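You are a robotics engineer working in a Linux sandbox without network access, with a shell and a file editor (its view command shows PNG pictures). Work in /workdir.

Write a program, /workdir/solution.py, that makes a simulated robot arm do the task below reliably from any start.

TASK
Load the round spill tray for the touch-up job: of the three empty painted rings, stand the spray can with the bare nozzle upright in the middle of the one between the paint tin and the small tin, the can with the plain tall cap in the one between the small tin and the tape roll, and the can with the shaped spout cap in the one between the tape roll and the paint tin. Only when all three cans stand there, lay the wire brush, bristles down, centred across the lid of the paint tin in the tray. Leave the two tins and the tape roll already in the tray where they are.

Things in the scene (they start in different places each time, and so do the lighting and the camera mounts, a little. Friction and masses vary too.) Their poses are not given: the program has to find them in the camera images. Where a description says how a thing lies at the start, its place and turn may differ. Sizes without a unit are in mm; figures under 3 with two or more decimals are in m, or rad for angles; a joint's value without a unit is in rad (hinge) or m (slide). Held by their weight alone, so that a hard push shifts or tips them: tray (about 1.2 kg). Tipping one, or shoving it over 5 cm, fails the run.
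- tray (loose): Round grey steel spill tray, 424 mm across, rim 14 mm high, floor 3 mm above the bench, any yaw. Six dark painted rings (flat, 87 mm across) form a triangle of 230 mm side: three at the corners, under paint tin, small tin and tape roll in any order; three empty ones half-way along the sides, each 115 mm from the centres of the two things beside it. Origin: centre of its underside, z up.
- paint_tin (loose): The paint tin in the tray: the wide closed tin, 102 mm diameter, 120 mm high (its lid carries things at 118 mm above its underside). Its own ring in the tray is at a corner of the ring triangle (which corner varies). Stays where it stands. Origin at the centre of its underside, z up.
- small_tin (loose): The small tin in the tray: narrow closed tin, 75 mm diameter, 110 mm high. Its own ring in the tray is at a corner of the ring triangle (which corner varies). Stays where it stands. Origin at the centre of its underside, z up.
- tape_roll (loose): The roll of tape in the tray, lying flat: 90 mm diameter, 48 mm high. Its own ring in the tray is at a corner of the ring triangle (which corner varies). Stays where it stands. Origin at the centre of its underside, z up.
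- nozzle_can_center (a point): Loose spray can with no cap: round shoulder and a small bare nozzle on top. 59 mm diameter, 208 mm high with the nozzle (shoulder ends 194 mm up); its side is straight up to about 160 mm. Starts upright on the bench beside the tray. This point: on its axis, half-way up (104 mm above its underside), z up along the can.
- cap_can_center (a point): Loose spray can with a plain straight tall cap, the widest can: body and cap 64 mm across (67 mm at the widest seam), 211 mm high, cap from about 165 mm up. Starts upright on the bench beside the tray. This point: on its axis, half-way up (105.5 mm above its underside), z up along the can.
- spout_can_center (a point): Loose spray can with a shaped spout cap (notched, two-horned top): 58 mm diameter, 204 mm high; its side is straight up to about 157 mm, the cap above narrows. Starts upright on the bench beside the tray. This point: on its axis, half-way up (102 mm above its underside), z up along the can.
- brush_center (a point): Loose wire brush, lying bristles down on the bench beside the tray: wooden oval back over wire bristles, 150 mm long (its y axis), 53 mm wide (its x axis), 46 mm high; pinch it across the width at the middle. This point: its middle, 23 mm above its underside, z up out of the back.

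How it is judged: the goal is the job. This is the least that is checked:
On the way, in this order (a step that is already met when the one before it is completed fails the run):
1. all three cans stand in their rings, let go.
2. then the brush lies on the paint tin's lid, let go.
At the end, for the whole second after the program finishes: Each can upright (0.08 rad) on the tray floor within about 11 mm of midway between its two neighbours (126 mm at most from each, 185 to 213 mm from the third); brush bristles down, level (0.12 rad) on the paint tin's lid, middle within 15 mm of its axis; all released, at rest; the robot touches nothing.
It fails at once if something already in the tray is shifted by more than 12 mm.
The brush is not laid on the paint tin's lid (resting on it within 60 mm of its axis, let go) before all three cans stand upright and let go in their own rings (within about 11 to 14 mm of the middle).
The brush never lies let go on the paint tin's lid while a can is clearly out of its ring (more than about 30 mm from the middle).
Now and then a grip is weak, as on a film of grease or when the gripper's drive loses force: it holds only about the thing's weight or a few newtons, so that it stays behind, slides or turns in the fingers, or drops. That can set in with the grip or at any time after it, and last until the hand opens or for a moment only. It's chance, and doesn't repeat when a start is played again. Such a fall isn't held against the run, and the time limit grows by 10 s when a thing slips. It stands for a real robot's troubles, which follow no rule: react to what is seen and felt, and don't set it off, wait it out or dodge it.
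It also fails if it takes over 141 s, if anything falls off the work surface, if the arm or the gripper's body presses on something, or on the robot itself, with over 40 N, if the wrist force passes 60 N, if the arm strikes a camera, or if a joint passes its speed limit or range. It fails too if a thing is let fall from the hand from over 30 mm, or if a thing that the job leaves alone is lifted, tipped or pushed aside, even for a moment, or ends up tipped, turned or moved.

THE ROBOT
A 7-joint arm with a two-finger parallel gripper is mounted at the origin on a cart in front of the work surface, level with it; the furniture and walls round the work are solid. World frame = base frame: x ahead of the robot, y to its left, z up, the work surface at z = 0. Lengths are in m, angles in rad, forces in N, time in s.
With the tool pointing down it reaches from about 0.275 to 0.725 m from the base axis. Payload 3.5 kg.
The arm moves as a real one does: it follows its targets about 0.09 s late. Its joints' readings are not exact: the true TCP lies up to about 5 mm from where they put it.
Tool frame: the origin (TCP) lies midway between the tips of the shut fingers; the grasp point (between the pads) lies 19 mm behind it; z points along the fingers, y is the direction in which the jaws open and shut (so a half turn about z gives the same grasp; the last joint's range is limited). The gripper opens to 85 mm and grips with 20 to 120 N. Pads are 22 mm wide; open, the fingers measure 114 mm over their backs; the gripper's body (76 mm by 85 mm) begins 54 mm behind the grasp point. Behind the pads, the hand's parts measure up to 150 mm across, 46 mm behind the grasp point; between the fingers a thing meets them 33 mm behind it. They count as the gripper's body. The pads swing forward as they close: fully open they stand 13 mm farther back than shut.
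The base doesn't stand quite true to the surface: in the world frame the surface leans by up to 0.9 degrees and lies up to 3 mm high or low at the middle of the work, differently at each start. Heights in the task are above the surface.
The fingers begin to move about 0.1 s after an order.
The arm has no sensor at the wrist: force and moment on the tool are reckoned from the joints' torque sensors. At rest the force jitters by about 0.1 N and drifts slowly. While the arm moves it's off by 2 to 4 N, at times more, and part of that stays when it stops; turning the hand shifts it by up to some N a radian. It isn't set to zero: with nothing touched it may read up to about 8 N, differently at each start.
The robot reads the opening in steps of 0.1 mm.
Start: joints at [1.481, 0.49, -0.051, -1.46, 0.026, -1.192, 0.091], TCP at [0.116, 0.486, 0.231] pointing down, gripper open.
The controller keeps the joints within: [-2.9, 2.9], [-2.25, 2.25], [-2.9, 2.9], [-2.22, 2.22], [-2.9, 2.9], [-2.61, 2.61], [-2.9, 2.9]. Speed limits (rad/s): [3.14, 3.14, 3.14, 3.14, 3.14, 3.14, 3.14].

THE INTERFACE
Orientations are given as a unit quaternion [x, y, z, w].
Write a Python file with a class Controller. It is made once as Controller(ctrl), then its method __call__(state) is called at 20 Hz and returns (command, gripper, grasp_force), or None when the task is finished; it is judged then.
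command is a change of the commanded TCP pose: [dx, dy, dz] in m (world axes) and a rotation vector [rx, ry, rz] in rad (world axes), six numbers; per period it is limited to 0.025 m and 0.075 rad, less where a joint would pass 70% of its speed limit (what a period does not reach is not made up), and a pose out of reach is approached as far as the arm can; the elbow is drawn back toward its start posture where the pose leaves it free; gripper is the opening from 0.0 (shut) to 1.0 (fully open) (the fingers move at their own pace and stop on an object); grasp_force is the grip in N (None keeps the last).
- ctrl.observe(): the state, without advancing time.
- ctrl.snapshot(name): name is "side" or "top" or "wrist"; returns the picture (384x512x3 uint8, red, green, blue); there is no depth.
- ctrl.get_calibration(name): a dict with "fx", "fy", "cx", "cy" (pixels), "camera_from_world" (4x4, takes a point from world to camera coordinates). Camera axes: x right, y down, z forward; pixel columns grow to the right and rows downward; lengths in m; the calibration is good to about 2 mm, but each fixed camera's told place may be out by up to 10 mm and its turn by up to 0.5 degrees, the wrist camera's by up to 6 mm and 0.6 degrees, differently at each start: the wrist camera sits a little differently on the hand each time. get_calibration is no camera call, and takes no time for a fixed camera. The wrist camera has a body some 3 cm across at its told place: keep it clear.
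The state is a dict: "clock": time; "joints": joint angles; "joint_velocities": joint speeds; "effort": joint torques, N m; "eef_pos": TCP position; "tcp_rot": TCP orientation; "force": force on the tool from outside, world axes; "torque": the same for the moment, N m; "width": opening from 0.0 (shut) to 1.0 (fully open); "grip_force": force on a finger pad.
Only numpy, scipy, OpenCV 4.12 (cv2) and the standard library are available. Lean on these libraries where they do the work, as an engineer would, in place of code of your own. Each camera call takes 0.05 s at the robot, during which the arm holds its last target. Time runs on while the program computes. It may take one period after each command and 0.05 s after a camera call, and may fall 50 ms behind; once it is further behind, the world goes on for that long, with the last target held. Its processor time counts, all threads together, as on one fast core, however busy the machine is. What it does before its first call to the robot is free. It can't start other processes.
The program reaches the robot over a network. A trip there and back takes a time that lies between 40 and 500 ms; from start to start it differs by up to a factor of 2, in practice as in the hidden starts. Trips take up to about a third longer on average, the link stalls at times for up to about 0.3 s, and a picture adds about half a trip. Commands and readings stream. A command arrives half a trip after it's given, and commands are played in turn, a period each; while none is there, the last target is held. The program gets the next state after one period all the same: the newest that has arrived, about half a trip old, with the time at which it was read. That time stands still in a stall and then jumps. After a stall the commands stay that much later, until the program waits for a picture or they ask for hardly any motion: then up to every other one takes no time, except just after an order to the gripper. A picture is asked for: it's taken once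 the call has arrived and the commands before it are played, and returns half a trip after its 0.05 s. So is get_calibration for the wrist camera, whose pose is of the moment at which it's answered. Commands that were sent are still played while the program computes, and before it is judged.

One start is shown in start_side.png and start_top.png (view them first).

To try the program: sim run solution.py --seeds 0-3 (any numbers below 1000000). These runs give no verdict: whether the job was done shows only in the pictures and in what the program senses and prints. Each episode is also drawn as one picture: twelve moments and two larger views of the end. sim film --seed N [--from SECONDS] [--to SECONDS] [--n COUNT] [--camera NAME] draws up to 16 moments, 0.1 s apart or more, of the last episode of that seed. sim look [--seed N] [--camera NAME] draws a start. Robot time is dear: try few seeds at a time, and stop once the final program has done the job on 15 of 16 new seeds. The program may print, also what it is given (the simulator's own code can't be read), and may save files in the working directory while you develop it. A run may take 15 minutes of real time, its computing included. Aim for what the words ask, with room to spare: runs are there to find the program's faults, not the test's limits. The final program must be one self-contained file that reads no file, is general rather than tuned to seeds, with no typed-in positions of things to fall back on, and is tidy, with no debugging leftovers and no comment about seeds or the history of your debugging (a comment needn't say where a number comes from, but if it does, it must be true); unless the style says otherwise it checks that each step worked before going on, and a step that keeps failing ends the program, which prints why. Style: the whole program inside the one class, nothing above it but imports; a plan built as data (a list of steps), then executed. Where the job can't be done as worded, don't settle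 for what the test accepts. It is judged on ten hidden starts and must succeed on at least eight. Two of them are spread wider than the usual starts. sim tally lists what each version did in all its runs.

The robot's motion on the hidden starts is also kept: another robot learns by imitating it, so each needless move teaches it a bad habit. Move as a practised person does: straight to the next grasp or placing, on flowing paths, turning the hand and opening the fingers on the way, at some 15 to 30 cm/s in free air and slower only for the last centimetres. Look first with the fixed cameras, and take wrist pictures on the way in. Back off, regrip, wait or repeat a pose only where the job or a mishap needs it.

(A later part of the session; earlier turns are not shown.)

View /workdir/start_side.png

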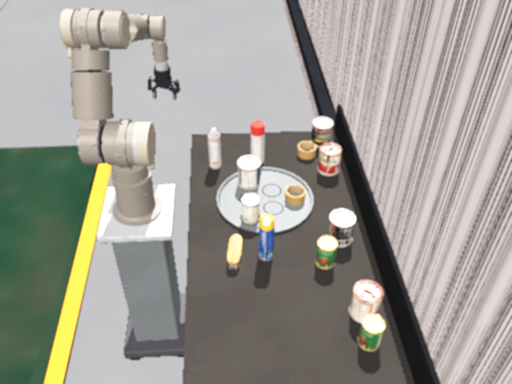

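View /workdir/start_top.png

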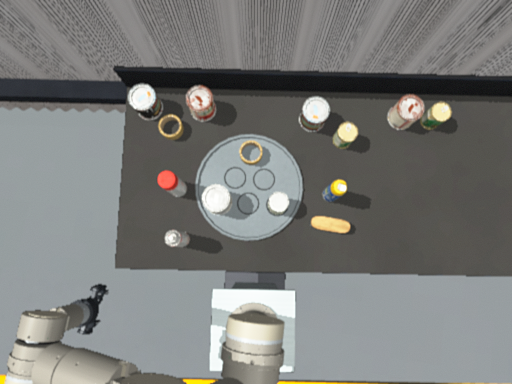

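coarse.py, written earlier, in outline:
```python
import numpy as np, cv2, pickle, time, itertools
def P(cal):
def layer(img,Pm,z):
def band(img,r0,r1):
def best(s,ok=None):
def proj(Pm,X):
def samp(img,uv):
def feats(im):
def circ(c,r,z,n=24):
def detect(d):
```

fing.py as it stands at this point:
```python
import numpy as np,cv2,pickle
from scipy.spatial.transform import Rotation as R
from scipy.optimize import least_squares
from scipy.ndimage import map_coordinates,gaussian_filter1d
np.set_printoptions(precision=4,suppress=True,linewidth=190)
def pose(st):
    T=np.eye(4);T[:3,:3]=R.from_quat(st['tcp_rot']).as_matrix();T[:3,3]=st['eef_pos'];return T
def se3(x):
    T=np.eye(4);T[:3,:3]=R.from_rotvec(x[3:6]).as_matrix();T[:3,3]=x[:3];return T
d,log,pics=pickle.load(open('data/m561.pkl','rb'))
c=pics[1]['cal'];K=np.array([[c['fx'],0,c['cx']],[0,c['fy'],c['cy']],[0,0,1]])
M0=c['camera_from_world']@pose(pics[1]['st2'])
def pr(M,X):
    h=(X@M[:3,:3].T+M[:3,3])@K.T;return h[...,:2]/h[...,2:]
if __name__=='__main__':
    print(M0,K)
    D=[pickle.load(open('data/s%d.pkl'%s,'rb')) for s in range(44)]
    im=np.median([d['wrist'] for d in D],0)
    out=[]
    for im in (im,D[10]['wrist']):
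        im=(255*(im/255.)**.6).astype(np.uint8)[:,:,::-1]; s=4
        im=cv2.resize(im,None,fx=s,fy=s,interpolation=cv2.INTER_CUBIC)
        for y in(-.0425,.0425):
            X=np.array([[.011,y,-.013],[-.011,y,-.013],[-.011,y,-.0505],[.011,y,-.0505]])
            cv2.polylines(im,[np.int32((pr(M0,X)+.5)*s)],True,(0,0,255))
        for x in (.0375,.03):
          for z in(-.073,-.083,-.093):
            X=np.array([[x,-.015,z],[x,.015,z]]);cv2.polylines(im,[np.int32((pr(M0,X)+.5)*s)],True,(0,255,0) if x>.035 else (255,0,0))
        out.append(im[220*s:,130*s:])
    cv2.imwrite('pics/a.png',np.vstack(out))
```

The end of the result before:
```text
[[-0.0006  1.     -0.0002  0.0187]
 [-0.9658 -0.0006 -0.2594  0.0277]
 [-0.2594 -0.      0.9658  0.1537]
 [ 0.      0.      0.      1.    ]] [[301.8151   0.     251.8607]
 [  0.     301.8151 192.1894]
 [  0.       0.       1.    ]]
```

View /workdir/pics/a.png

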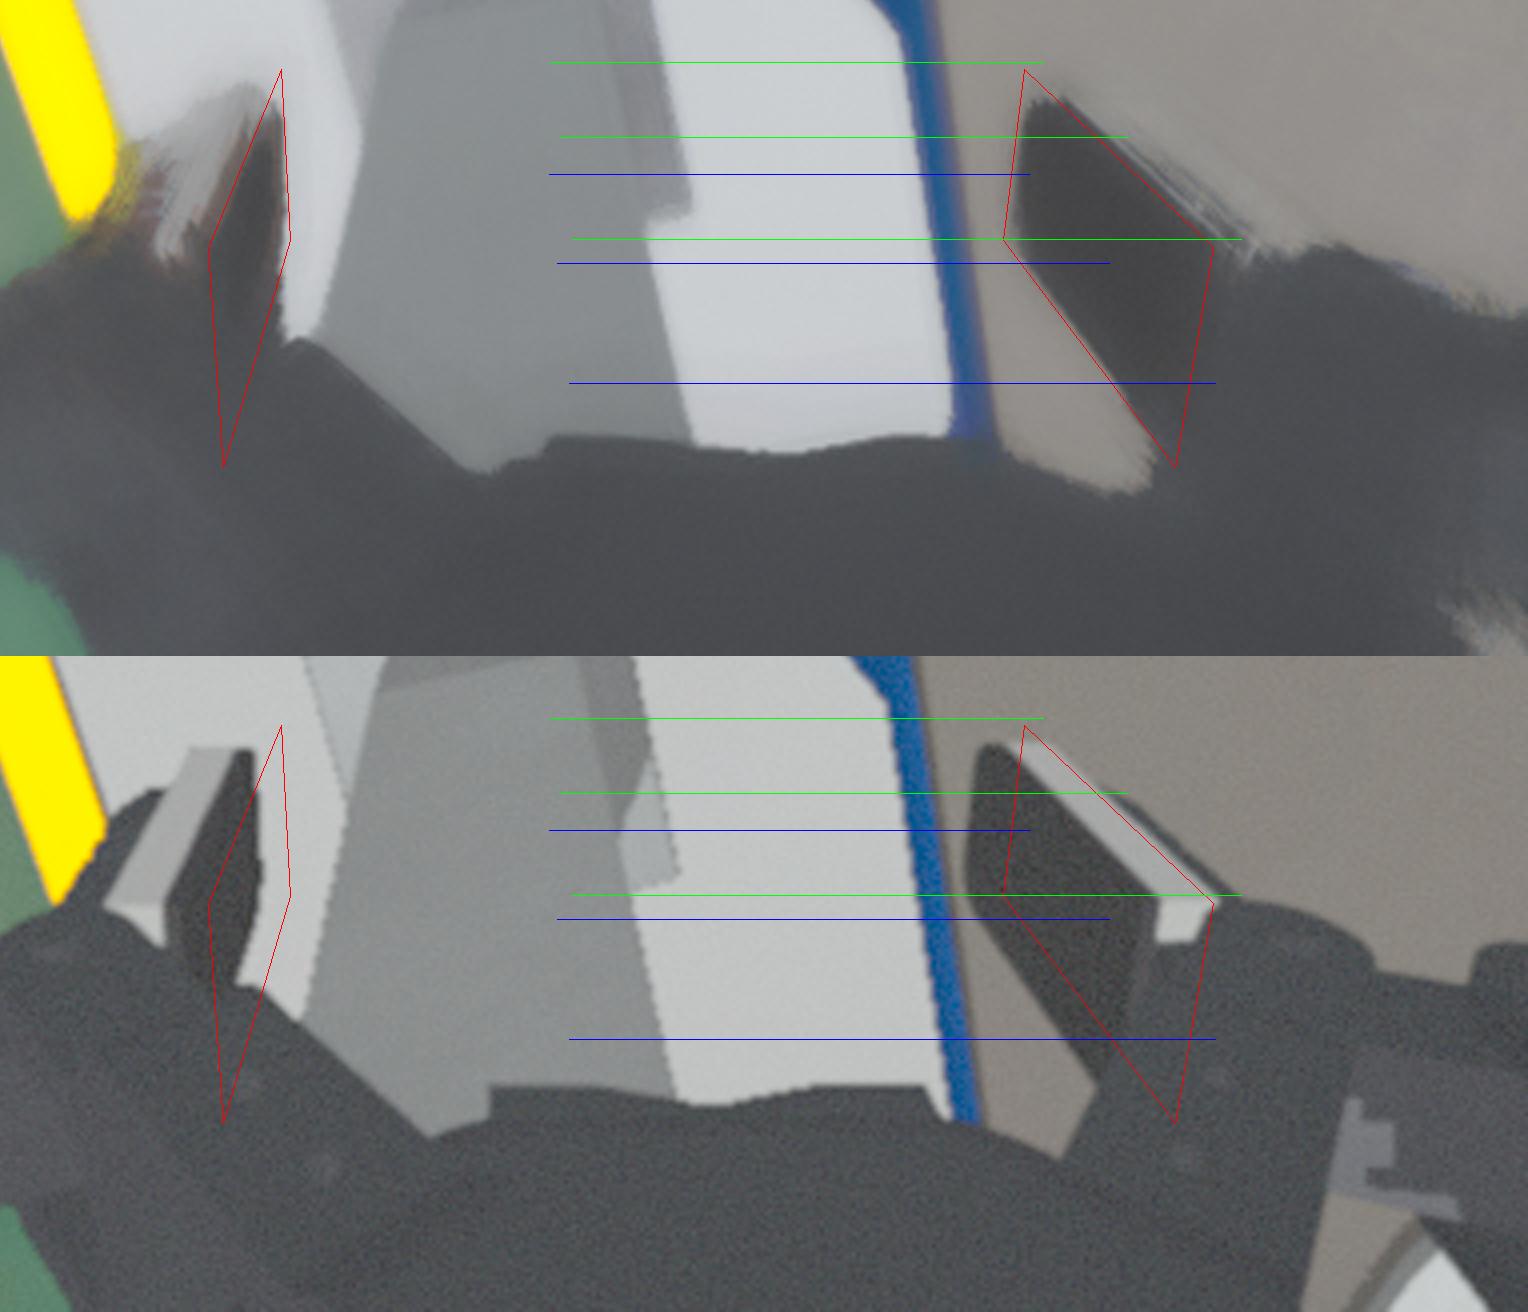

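```bash
cd /workdir; cat > fing2.py <<'E'
from fing import *
import itertools
def segs(g):
    w,zt,a,w2,px,pz,hw=g[:7]; k=g[7:]
    return np.array([
     [[-.007,w,zt],[.007,w,zt]],[[-a,w,-.042],[-a,w,-.018]],[[a,w2,-.018],[a,w2,-.046]],
     [[.007,-w,zt],[-.007,-w,zt]],[[-a,-w,-.018],[-a,-w,-.027]],[[a,-w2,-.046],[a,-w2,-.018]],
     [[px,-.0135,pz],[px,-.007,pz]],[[px,.007,pz],[px,.0135,pz]],
     [[px,-hw,pz-.0012],[px,-hw,pz-.0003]],[[px,hw,pz-.0003],[px,hw,pz-.0012]],
     [k[:3],k[3:]]])
def back(u,v,z):
    Mi=np.linalg.inv(M0);r=Mi[:3,:3]@np.linalg.solve(K,[u,v,1]);return Mi[:3,3]+r*(z-Mi[2,3])/r[2]
g=np.r_[.0425,-.0145,.011,.0435,.0105,-.0729,.0145,back(212,308,-.06),back(242,333,-.075)]
t=np.linspace(0,1,8)[None,:,None]
def model(g,x):
    S=segs(g);uv=pr(se3(x)@M0,S[:,:1]*(1-t)+S[:,1:]*t);d=uv[:,-1]-uv[:,0];n=np.c_[d[:,1],-d[:,0]];n/=np.linalg.norm(n,axis=1)[:,None]
    return uv.reshape(-1,2),np.repeat(n,8,0)
def grads(im):
    f=cv2.GaussianBlur(im.astype(np.float32).mean(2),(0,0),.8); return f
def meas(f,uv,n,rng):
    s=np.arange(-rng,rng+.01,.25);p=uv[:,None]+s[:,None]*n[:,None]
    pf=map_coordinates(f,[p[...,1],p[...,0]],order=1);gr=gaussian_filter1d(pf,2,axis=1,order=1)/(pf*0+1)
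    i=gr.argmax(1);return uv+s[i][:,None]*n,gr.max(1)*4>2.5
sig=np.r_[[.003]*3,[.005]*3]
D=[pickle.load(open('data/s%d.pkl'%s,'rb')) for s in range(44)]
F=[grads(d['wrist']) for d in D]; X=[]
cand=np.array(list(itertools.product(np.arange(-7,7.1,.75)/1e3,np.arange(-7,7.1,.75)/1e3,np.arange(-6,6.1,1.5)/1e3)))
U=np.array([model(g,np.r_[c,0,0,0])[0] for c in cand]);n=model(g,np.zeros(6))[1]
for f in F:
    sm=lambda p:cv2.remap(np.log(f+10),p.astype(np.float32),None,cv2.INTER_LINEAR)
    sc=np.clip(sm(U+2*n)-sm(U-2*n),-.5,.5).mean(1);X.append(np.r_[cand[sc.argmax()],0,0,0])
X=np.array(X)
for rng in(4,3,2,2):
    Ms=[(meas(f,*model(g,x),rng),model(g,x)[1]) for f,x in zip(F,X)]
    def res1(g,x,m):
        (tg,ok),n=m; r=((model(g,x)[0]-tg)*n).sum(1)*ok/.5; return np.r_[np.sign(r)*np.sqrt(np.log1p(r*r)),x/sig]
    g0=g.copy()
    def res(v): return np.concatenate([res1(v[:13],x,m) for x,m in zip(v[13:].reshape(-1,6),Ms)]+[(v[:13]-g0)/.005,[(v[0]-.0425)/.0001]])
    from scipy.sparse import lil_matrix
    Sp=lil_matrix((44*94+14,13+264));Sp[:,:13]=1
    for i in range(44):Sp[i*94:(i+1)*94,13+6*i:19+6*i]=1
    r=least_squares(res,np.r_[g,X.ravel()],jac_sparsity=Sp,x_scale=.001,max_nfev=25);g=r.x[:13];X=r.x[13:].reshape(-1,6)
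    rr=r.fun[:44*94].reshape(44,94)[:,:88].reshape(44,11,8)
    print(g*1000,r.cost,'\n',rr.mean((0,2)),rr.std((0,2)))
print(np.c_[X[:,:3]*1000,np.degrees(X[:,3:]),np.sqrt((rr**2).mean((1,2)))].round(2));print(X.mean(0),X.std(0))
pickle.dump((g,X),open('data/fing.pkl','wb'))
out=[]
for k in(0,1,4,10):
    im=(255*(D[k]['wrist']/255.)**.6).astype(np.uint8)[:,:,::-1];im=cv2.resize(im,None,fx=3,fy=3)
    for p in model(g,X[k])[0]: cv2.circle(im,tuple(np.int32((p+.5)*3)),1,(0,0,255),-1)
    out.append(im[220*3:360*3,150*3:470*3])
cv2.imwrite('pics/a.png',np.vstack([np.hstack(out[:2]),np.hstack(out[2:])]))
E
python3 fing2.py
```

View /workdir/pics/a.png

```text
[ 42.5689 -13.104   10.9438  43.7598   9.8544 -72.2878  15.2969  15.3068 -33.4377 -66.5922  16.2356 -23.1965 -79.4781] 472.9806721526168 
 [-0.006   0.0187  0.047   0.0458 -0.0305  0.0219 -0.1097  0.18   -0.0018  0.1781  0.0118] [0.3386 0.2347 0.4143 0.4896 0.2685 0.3306 0.3964 0.5075 0.2851 0.8413 0.3376]
[ 42.5609 -13.2763  10.9473  43.7509   9.9775 -72.6141  15.3153  16.9388 -34.025  -67.9862  17.1205 -24.312  -79.2553] 430.0957390768897 
 [-0.0157  0.0171  0.0094  0.0416 -0.0319  0.0083 -0.0861  0.1739  0.     -0.0625  0.0893] [0.2914 0.2096 0.2972 0.5046 0.2425 0.285  0.411  0.4923 0.2742 0.6637 0.5752]
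[ 42.5651 -13.2389  10.9426  43.7607   9.9883 -72.5817  15.3217  17.6056 -34.2943 -68.4664  17.1204 -24.6061 -78.8659] 420.83589606386136 
 [-0.0151  0.0183  0.0138  0.0415 -0.0281  0.01   -0.0802  0.1553 -0.0034 -0.0638  0.0975] [0.2954 0.2061 0.3119 0.5051 0.2361 0.2966 0.4155 0.4833 0.2705 0.5751 0.63  ]
[ 42.5652 -13.2396  10.9386  43.768    9.9963 -72.598   15.3225  16.4942 -33.7775 -67.7927  17.3518 -24.7305 -78.9938] 401.8304392626958 
 [-0.0166  0.0168  0.0093  0.0436 -0.0254  0.0105 -0.0815  0.1548 -0.004  -0.065  -0.0048] [0.2956 0.2041 0.3085 0.5017 0.2518 0.2911 0.421  0.4919 0.2627 0.5765 0.5376]
[[ 2.64  1.55 -0.67 -0.18 -0.32 -0.18  0.39]
 [-3.87  0.98  0.02  0.07 -0.06 -0.09  0.43]
 [ 0.59  2.01  1.88 -0.23  0.17  0.35  0.57]
 [ 0.68 -1.57 -2.34 -0.11 -0.17  0.03  0.39]
 [-0.11 -4.54  4.11 -0.27 -0.02 -0.3   0.55]
 [ 1.54 -6.17  1.36  0.04  0.05  0.31  0.42]
 [ 1.98 -0.69 -3.87 -0.18 -0.09 -0.16  0.36]
 [-2.18 -1.76 -1.14 -0.26  0.16 -0.19  0.35]
 [-2.36 -0.09 -0.77 -0.11  0.22  0.42  0.38]
 [ 2.02 -0.44 -1.63  0.28  0.15  0.05  0.37]
 [-3.27  0.98  3.8   0.01 -0.22 -0.15  0.32]
 [ 0.67  1.74  3.23 -0.33  0.42  0.15  0.52]
 [ 0.44 -2.48 -4.01 -0.01 -0.28  0.19  0.42]
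 [ 2.26 -0.15 -2.44  0.19  0.29  0.08  0.39]
 [ 1.91  1.25 -0.18  0.02 -0.17  0.04  0.39]
 [-4.7  -2.46 -3.36 -0.37 -0.22  0.11  0.41]
 [-1.22  1.54 -2.04 -0.33  0.1   0.14  0.62]
 [-1.18 -3.93 -4.48 -0.02  0.18  0.43  0.31]
 [ 1.11  2.67 -2.87 -0.05  0.01  0.35  0.37]
 [-2.56  0.58  0.3   0.27 -0.08  0.41  0.45]
 [ 0.56 -1.85 -1.96 -0.23 -0.11 -0.05  0.39]
 [-0.72 -2.77 -1.91  0.08  0.37  0.07  0.35]
 [ 0.33  0.16  2.11  0.06  0.12 -0.14  0.44]
 [ 0.26  0.01 -3.95 -0.46  0.18  0.24  0.33]
 [-4.34 -5.68  0.89  0.35 -0.08 -0.17  0.5 ]
 [-2.92  1.8   0.14  0.34 -0.31 -0.09  0.44]
 [-0.07  2.69 -0.07 -0.22 -0.35  0.35  0.31]
 [ 2.35 -2.04  1.95  0.11  0.45 -0.02  0.34]
 [-2.89 -3.62  1.17  0.41  0.16  0.18  0.37]
 [ 0.3   2.33 -1.79  0.03  0.   -0.39  0.33]
 [ 0.77  1.55  3.14  0.16 -0.29 -0.16  0.36]
 [ 3.43 -4.51 -1.21 -0.09  0.44  0.45  0.33]
 [ 0.36 -1.47 -2.51 -0.03 -0.29  0.49  0.4 ]
 [ 0.97 -6.73 -0.48  0.06 -0.21  0.4   0.3 ]
 [-3.29  2.4   0.37  0.16  0.38  0.09  0.43]
 [ 1.57  0.57  4.74 -0.14 -0.23 -0.26  0.46]
 [ 2.35 -1.94  2.35  0.36 -0.06 -0.05  0.34]
 [-1.77 -0.15  3.84  0.35  0.17  0.22  0.35]
 [ 1.34  1.44 -0.71 -0.04 -0.    0.35  0.34]
 [ 2.49 -4.54 -0.42 -0.39 -0.   -0.12  0.41]
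 [-3.63 -2.25  4.8  -0.16 -0.17 -0.17  0.37]
 [-0.7  -4.34 -4.71 -0.34  0.25  0.1   0.34]
 [-2.94 -0.36 -0.22  0.17  0.16 -0.16  0.37]
 [-0.46 -4.76 -2.2   0.19  0.2   0.27  0.38]]
[-0.0003 -0.001  -0.0003 -0.0003  0.0004  0.0014] [0.0021 0.0026 0.0025 0.004  0.0039 0.0041]
```

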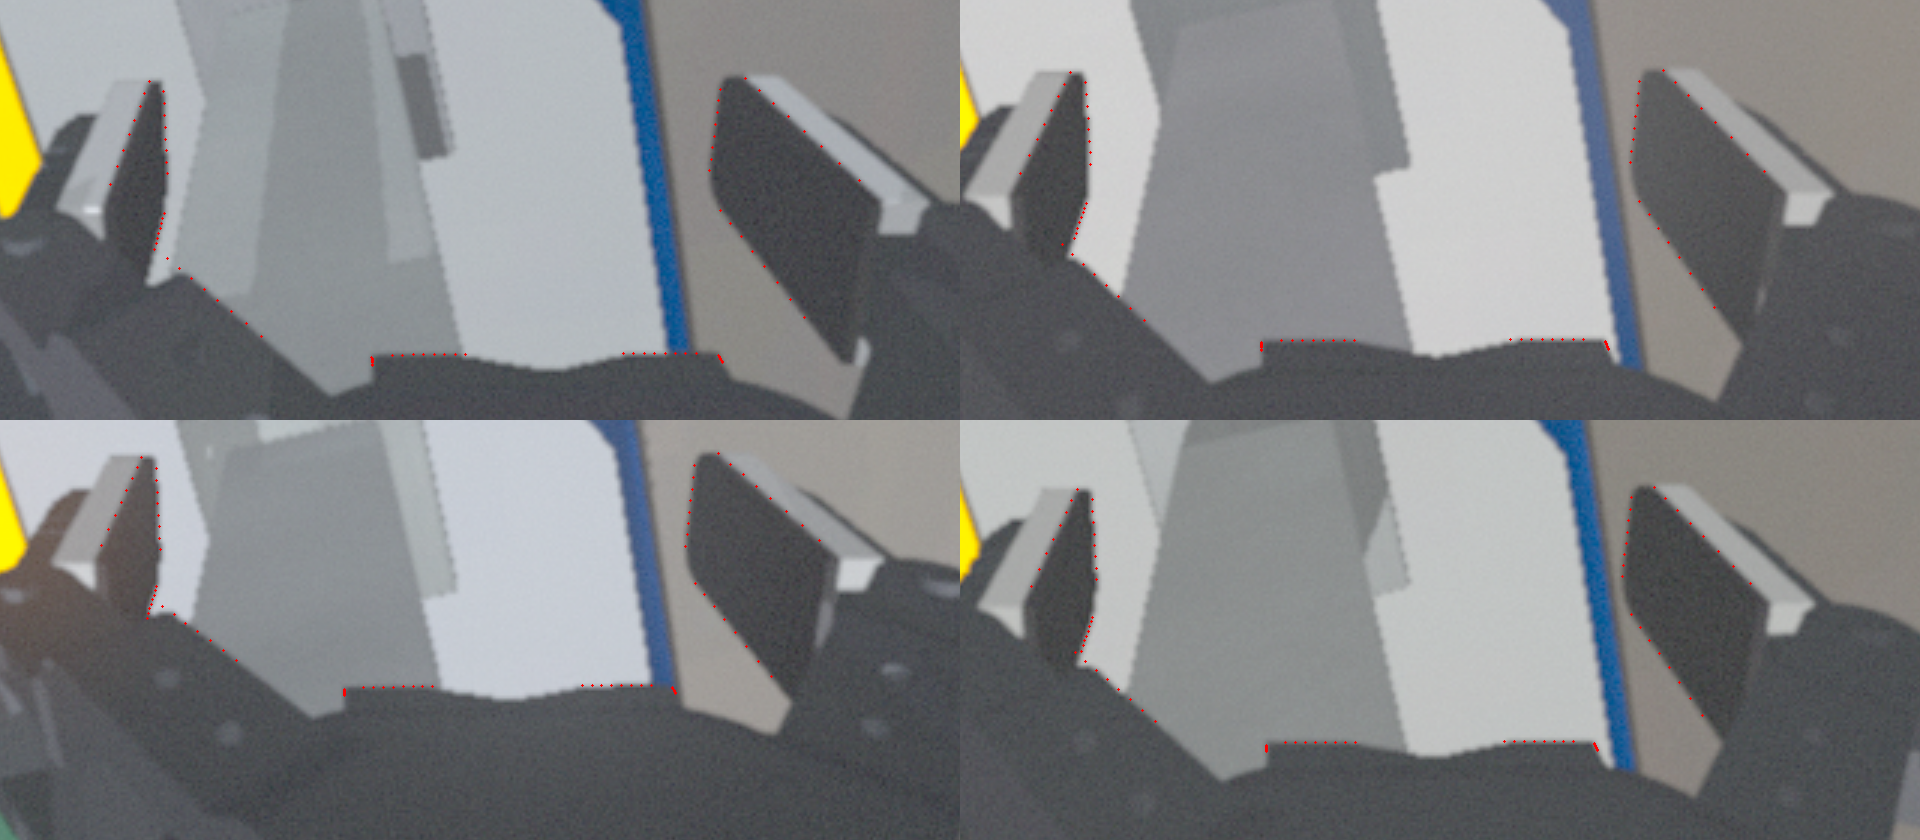

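```bash
cd /workdir; cat > val.py <<'E'
from fing import *
from coarse import detect
g,X=pickle.load(open('data/fing.pkl','rb'))
a=np.arange(36)*np.pi/18
def ringpts(x,r=.042):
    t=x[3]+np.arange(3)*2*np.pi/3;c=.0664*np.c_[np.cos(t),np.sin(t)]
    n=np.tile(np.c_[np.cos(a),np.sin(a)],(3,1));xy=np.repeat(c,36,0)+r*n
    f=lambda xy:np.c_[xy+x[:2],x[2]+.003+xy@x[4:6]]
    return f(xy),f(xy+.001*np.c_[-n[:,1],n[:,0]])
def prk(M,P,k):
    h=P@M[:3,:3].T+M[:3,3];u=h[:,:2]/h[:,2:];u=u*(1+k*(u*u).sum(1)[:,None]);return u*K[0,0]+K[:2,2]
for f,s in(('561',0),('564',1)):
    d,log,pics=pickle.load(open(f'data/m{f}.pkl','rb'));o=detect(d);rg=o['rings'][0];c=rg.mean(0);x0=np.r_[c,0,np.arctan2(*(rg[0]-c)[::-1]),0,0]
    print('top',x0); ms=[]
    for p in pics:
        if p['tag']!='tray':continue
        T=np.linalg.inv(pose(p['st']));M=se3(X[s])@M0@T;x=x0.copy()
        G=cv2.GaussianBlur(np.log(p['im'].mean(2)+10).astype(np.float32),(0,0),.7);B=cv2.morphologyEx(G,cv2.MORPH_BLACKHAT,np.ones((7,7)))
        for rng in(14,6,3,2):
            P,Q=ringpts(x);uv=pr(M,P);dd=pr(M,Q)-uv;n=np.c_[dd[:,1],-dd[:,0]];n/=np.linalg.norm(n,axis=1)[:,None]
            ss=np.arange(-rng,rng+.01,.125);q=uv[:,None]+ss[:,None]*n[:,None];pf=gaussian_filter1d(map_coordinates(B,[q[...,1],q[...,0]],order=1),4,axis=1);tg=uv+ss[pf.argmax(1)][:,None]*n;ok=pf.max(1)>.15
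            r=least_squares(lambda v:np.r_[((pr(M,ringpts(v)[0])-tg)*n).sum(1)*ok,v[4:]/.01],x,loss='cauchy',x_scale=.01);x=r.x
        print((x*1000).round(1),r.fun[:108].mean().round(2),r.fun.std().round(2),ok.sum());ms.append((T,tg,n,ok))
    def res(v):
        return np.concatenate([((prk(se3(v[6:12])@M0@T,ringpts(v[:6],v[13])[0],v[12])-tg)*n).sum(1)*ok for T,tg,n,ok in ms]+[v[6:12]/np.r_[[.003]*3,[.005]*3]])
    r=least_squares(res,np.r_[x,X[s],0,.042],loss='cauchy',x_scale=.01);print('joint',r.x[:6]*1000,'\n',r.x[6:12]*1000,X[s]*1000,r.x[12:],r.fun.std())
E
python3 val.py
```

```text
top [0.561  0.006  0.     0.2793 0.     0.    ]
[554.    0.2  -1.1 292.   -1.2   2.7] -0.26 0.26 108
[555.3   1.    0.6 298.   -0.6   2.4] -0.26 0.25 108
[554.2   1.   -1.2 298.5  -0.7   3.7] -0.25 0.26 108
[554.8   0.8  -1.1 298.   -2.1   1.1] -0.26 0.26 108
[554.5   1.1   0.5 298.4  -1.    3.9] -0.29 0.29 108
[555.8   1.4  -0.4 298.4   0.4   0.4] -0.25 0.25 108
[553.8   2.4  -1.5 297.9  -0.1   2. ] -0.27 0.3 108
joint [554.9754   0.9158   4.9151 305.625   -4.3677   3.2023] 
 [  4.0243   1.6774   1.1559  -0.3591 -10.4609   4.0505] [ 2.6403  1.5469 -0.6676 -3.123  -5.5097 -3.0697] [-0.0103  0.0413] 0.33597480581161354
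top [ 0.564  -0.027   0.      1.6755  0.      0.    ]
[ 569.5  -46.    -3.9 1676.    -7.2   -2.2] -0.25 0.27 108
[ 569.8  -45.5   -3.1 1680.6   -6.    -1.8] -0.26 0.27 108
[ 571.1  -47.    -4.  1681.2   -7.2   -2.4] -0.26 0.26 108
[ 572.7  -46.3   -4.3 1681.    -5.2   -1.2] -0.26 0.26 108
[ 569.8  -45.4   -2.7 1680.5  -10.9   -3. ] -0.3 0.31 108
[ 571.5  -43.3   -4.  1680.1   -2.    -2.7] -0.25 0.26 108
[ 568.7  -44.3   -4.5 1680.8   -5.2   -2.8] -0.26 0.28 108
joint [ 571.5033  -45.14      1.211  1687.5244  -13.9011   -8.6313] 
 [-2.6696  0.8822  2.0441 -0.1832 -4.6798  5.4472] [-3.8746  0.9774  0.0187  1.2605 -1.0898 -1.6054] [-0.0051  0.0413] 0.21925348758846228
```

```bash
cd /workdir; cat > cans.py <<'E'
from fing import *
from coarse import detect
g,X=pickle.load(open('data/fing.pkl','rb'))
a=np.arange(48)*np.pi/24
PROF=dict(cap=[(0,.032),(.17,.0325),(.21,.032)],nozzle=[(0,.0295),(.16,.0295),(.175,.027),(.194,.014)],spout=[(0,.029),(.157,.029),(.19,.026)])
def pts(x,prof): return np.concatenate([np.c_[x[0]+r*np.cos(a),x[1]+r*np.sin(a),np.full(48,x[2]+z)] for z,r in prof])
def outline(M,x,prof):
    uv=pr(M,pts(x,prof));h=cv2.convexHull(uv.astype(np.float32),returnPoints=False)[:,0];h2=np.roll(h,-1);L=np.linalg.norm(uv[h2]-uv[h],axis=1);cs=np.r_[0,L.cumsum()]
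    s=np.linspace(0,cs[-1],80,endpoint=False);i=np.searchsorted(cs,s,'right')-1;t=((s-cs[i])/L[i])[:,None];d=(uv[h2]-uv[h])[i]/L[i][:,None]
    return (lambda x,prof:(lambda u:u[h[i]]*(1-t)+u[h2[i]]*t)(pr(M,pts(x,prof)))),np.c_[d[:,1],-d[:,0]]
def edges(im,uv,n,rng):
    f=np.sqrt(im.astype(np.float32));s=np.arange(-rng-2,rng+2.01,.25);p=(uv[:,None]+s[:,None]*n[:,None]).astype(np.float32)
    pf=cv2.remap(f,p,None,cv2.INTER_LINEAR);gr=np.linalg.norm(gaussian_filter1d(pf,3,axis=1,order=1),axis=2)[:,8:-8]*4;s=s[8:-8]
    return uv+s[gr.argmax(1)][:,None]*n,gr.max(1)>.3
V=[];out=[]
for f,s in(('561',0),('564',1)):
    d,log,pics=pickle.load(open(f'data/m{f}.pkl','rb'));o=detect(d);b=np.array([[-.0065,-.005],[.006,-.0185]][s])
    for k in PROF:
        for j,p in enumerate(pics):
            if p['tag']!=k or pics[j-1]['tag']!=k or j==0:continue
            M=se3(X[s])@M0@np.linalg.inv(pose(p['st']));x=np.r_[o[k][0]+b,0]
            for rng in(10,6,3,2):
                fn,n=outline(M,x,PROF[k]);tg,ok=edges(p['im'],fn(x,PROF[k]),n,rng)
                r=least_squares(lambda v:np.r_[((fn(v,PROF[k])-tg)*n).sum(1)*ok,v[2]/.004],x,loss='cauchy',x_scale=.01);x=r.x
            print(s,k,(x*1000).round(1),r.fun.std().round(2),(abs(r.fun)<1).mean())
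            uv=fn(x,PROF[k]);c=np.int32(uv.mean(0));im=cv2.resize(p['im'][c[1]-65:c[1]+65,c[0]-60:c[0]+60,::-1],None,fx=3,fy=3,interpolation=cv2.INTER_CUBIC)
            for q in uv: cv2.circle(im,tuple(np.int32((q-c+[60.5,65.5])*3)),1,(0,255,0),-1)
            out.append(im)
out+=[out[0]*0]*(15-len(out))
cv2.imwrite('pics/a.png',np.vstack([np.hstack(out[i*5:i*5+5]) for i in range(3)]))
d,log,pics=pickle.load(open('data/m564.pkl','rb'))
ims=[p['im'][:,:,::-1] for i,p in enumerate(pics) if i and pics[i-1]['tag']==p['tag']]
ims=ims[:12]
cv2.imwrite(f'pics/b.png',np.vstack([np.hstack(ims[i*4:i*4+4]) for i in range(3)]))
E
python3 cans.py
```

View /workdir/pics/a.png

View /workdir/pics/b.png

```text
0 cap [ 422.3 -372.    -6.8] 0.74 0.8395061728395061
0 cap [ 422.7 -370.9   -4.6] 0.88 0.7777777777777778
0 nozzle [388.4 253.3   4.6] 0.67 0.8271604938271605
0 nozzle [389.7 254.3   4.5] 0.8 0.7777777777777778
0 nozzle [391.6 253.9   4.2] 0.85 0.7283950617283951
0 spout [ 549.8 -325.4    2.7] 1.1 0.691358024691358
0 spout [ 551.1 -325.9    3.2] 1.08 0.6790123456790124
1 cap [471.  264.7  -8.7] 0.77 0.8395061728395061
1 cap [473.6 265.3  -8.9] 0.98 0.7530864197530864
1 nozzle [ 534.2 -407.6   -5.4] 0.58 0.9259259259259259
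1 nozzle [ 536.8 -411.2   -3.2] 0.92 0.6790123456790124
1 nozzle [ 537.5 -407.9    1.2] 1.02 0.6666666666666666
1 spout [ 477.6 -325.2   -2.4] 1.22 0.5432098765432098
1 spout [ 478.6 -337.1  -15.4] 1.21 0.5925925925925926
```

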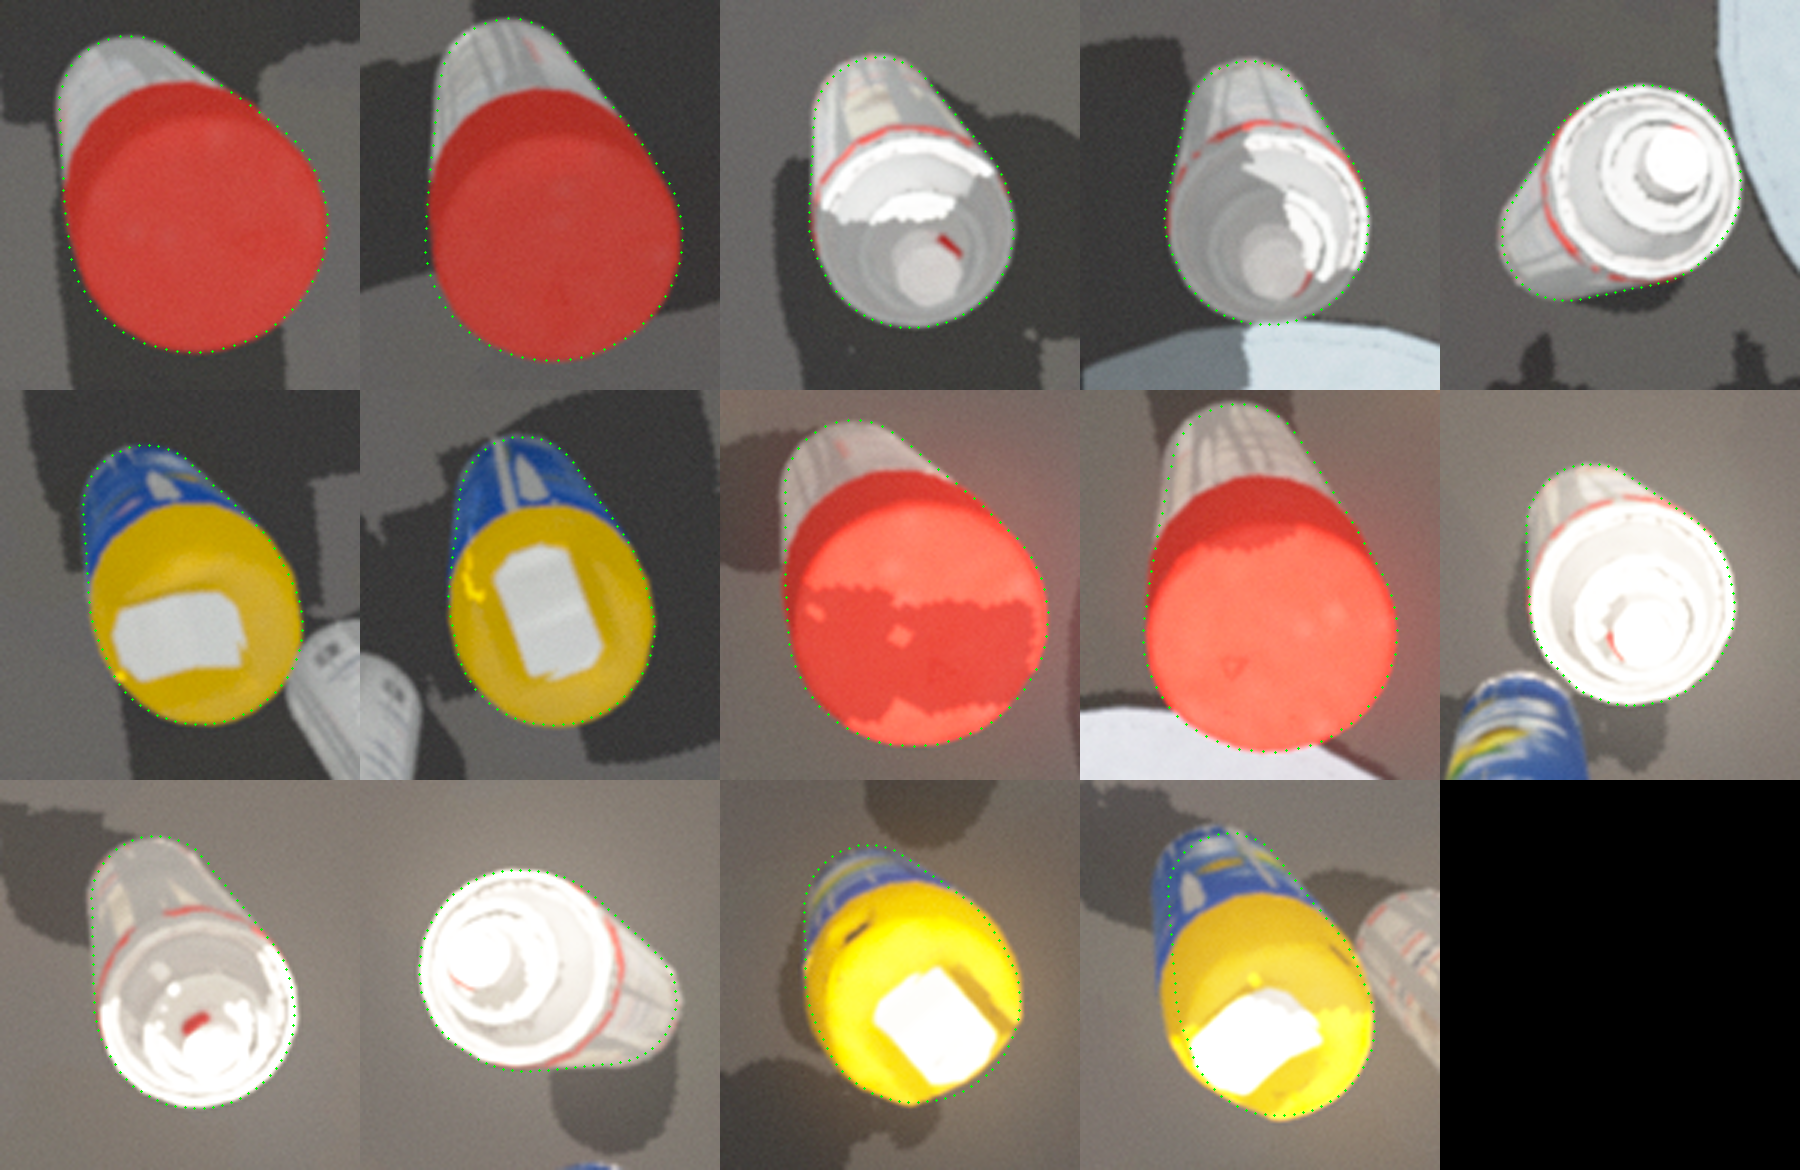

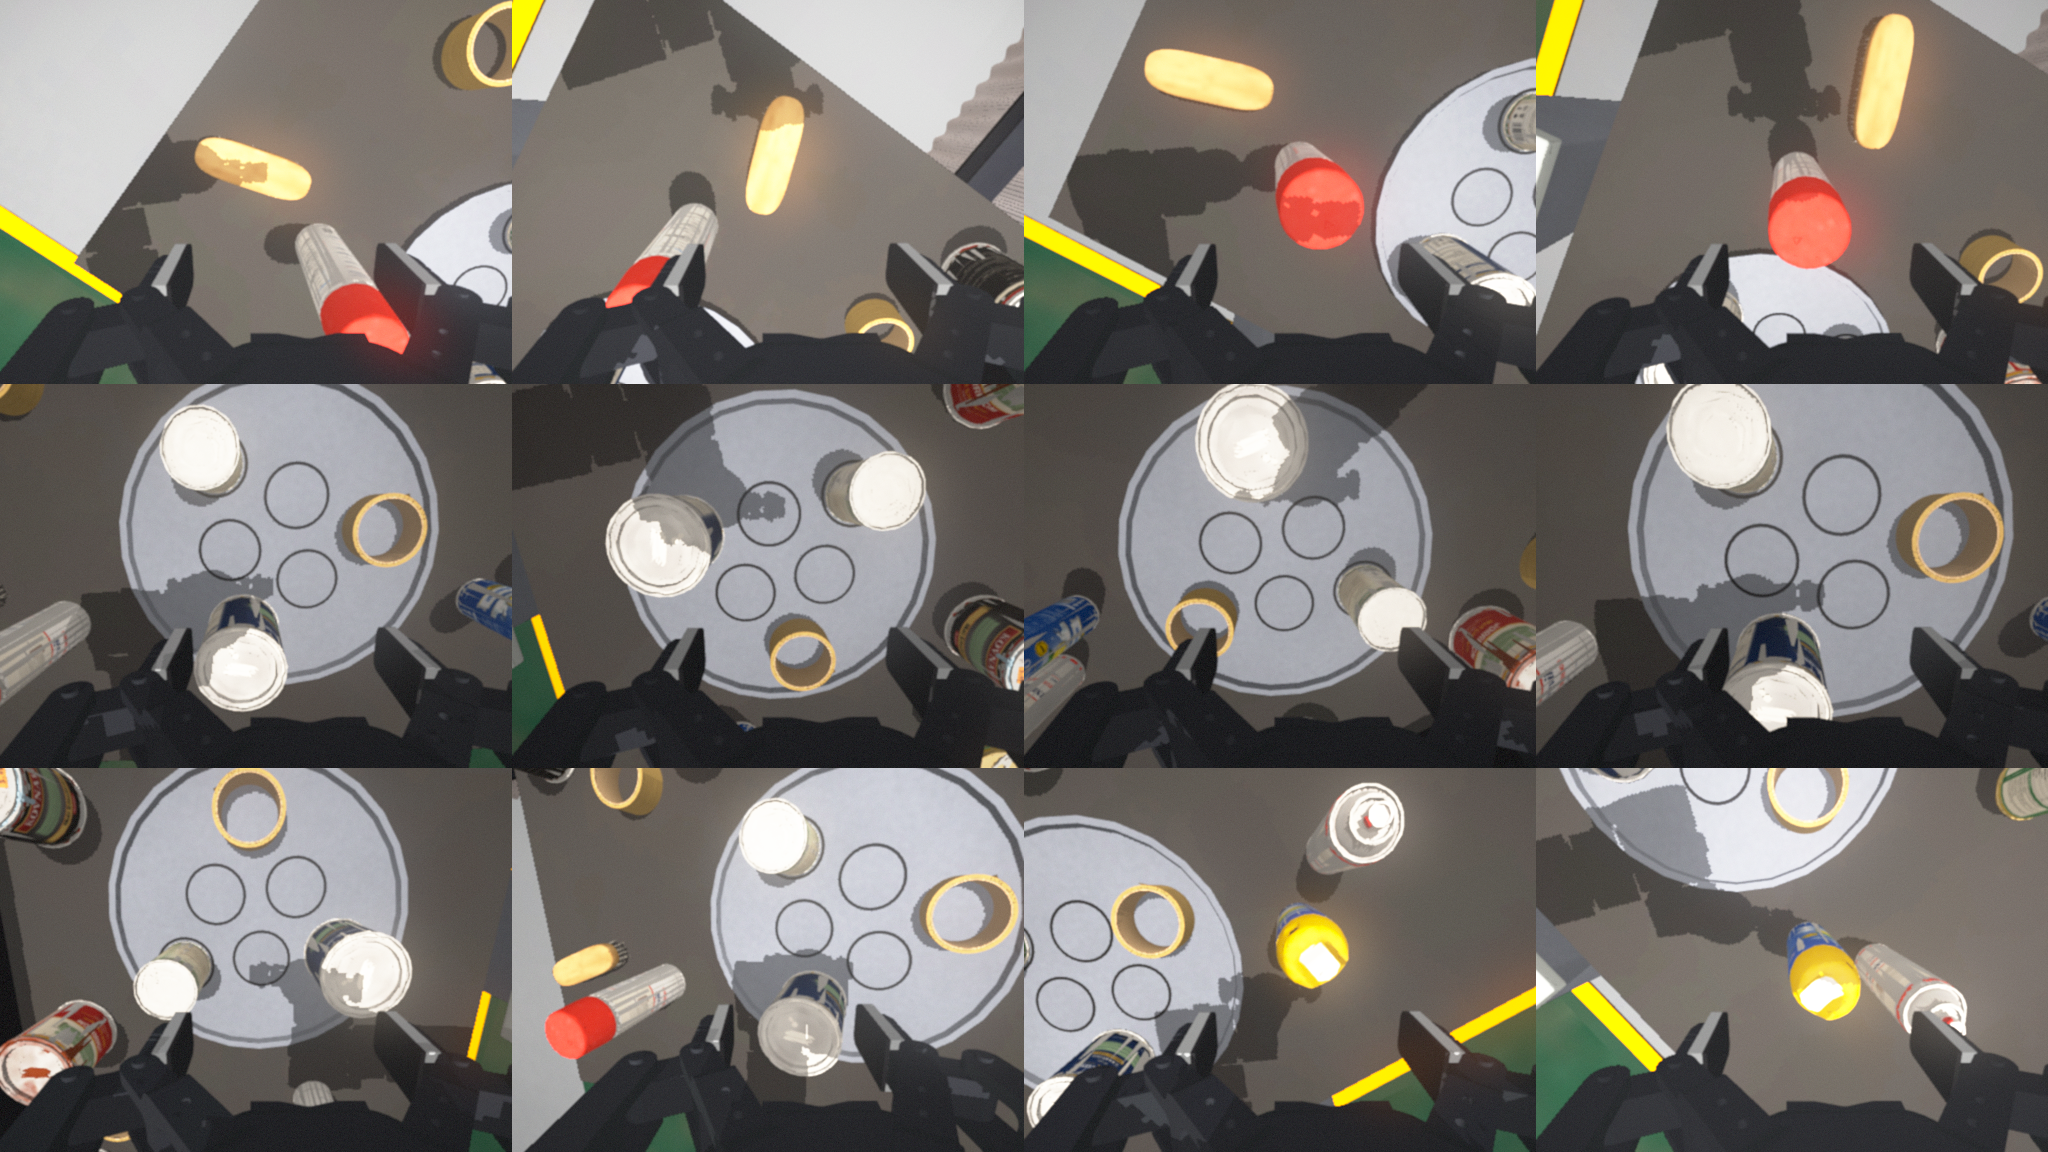

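```bash
cd /workdir; cat > kin.py <<'E'
from fing import *
L=[l[0] for f in('561','564') for l in pickle.load(open(f'data/m{f}.pkl','rb'))[1]]
w=[(s['clock'],round(s['width'],3)) for s in L[:700] if s['width']<.995];print(w[:10],w[-10:])
L=L[::6];Q=np.array([s['joints'] for s in L]);T=np.array([pose(s) for s in L])
import itertools
def fk(v,Q,sg):
    Rm=np.tile(np.eye(3),(len(Q),1,1));p=np.zeros((len(Q),3))
    for i in range(7):
        p=p+Rm@v[3*i:3*i+3];Rm=Rm@R.from_rotvec(np.outer(Q[:,i]*sg[i],[0,0,1] if i%2==0 else [0,1,0])).as_matrix()
    return p+Rm@v[21:24],Rm
for sg in itertools.product([1,-1],repeat=7):
    Rm=fk(np.zeros(24),Q,sg)[1];e=R.from_matrix(Rm.transpose(0,2,1)@T[:,:3,:3]);m=e.mean();er=(e*m.inv()).magnitude().mean()
    if er<.02:
        r=least_squares(lambda v:np.r_[(fk(v,Q,sg)[0]-T[:,:3,3]).ravel(),v*1e-3],np.zeros(24));print(sg,er,m.as_rotvec(),r.fun.std(),r.x.reshape(8,3))
E
python3 kin.py
```

```text
[(30.7417, 0.934), (30.7833, 0.87), (30.8417, 0.776), (30.8917, 0.706), (30.9417, 0.701), (30.9917, 0.699), (31.0417, 0.699), (31.0917, 0.699), (31.1417, 0.699), (31.1917, 0.699)] [(32.7417, 0.699), (32.7917, 0.699), (33.15, 0.699), (33.2083, 0.699), (33.2583, 0.699), (33.3083, 0.699), (33.3583, 0.768), (33.4083, 0.849), (33.4583, 0.928), (33.5083, 0.993)]
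(1, 1, 1, -1, 1, -1, 1) 4.88565187174979e-16 [ 0.     -0.      3.1416] 1.908512524883062e-05 [[-0.     -0.      0.1724]
 [ 0.      0.0597  0.1724]
 [-0.      0.0597  0.2083]
 [ 0.     -0.0497  0.2083]
 [-0.     -0.0497  0.1656]
 [ 0.     -0.038   0.1656]
 [-0.     -0.038   0.1805]
 [ 0.     -0.      0.1805]]
```

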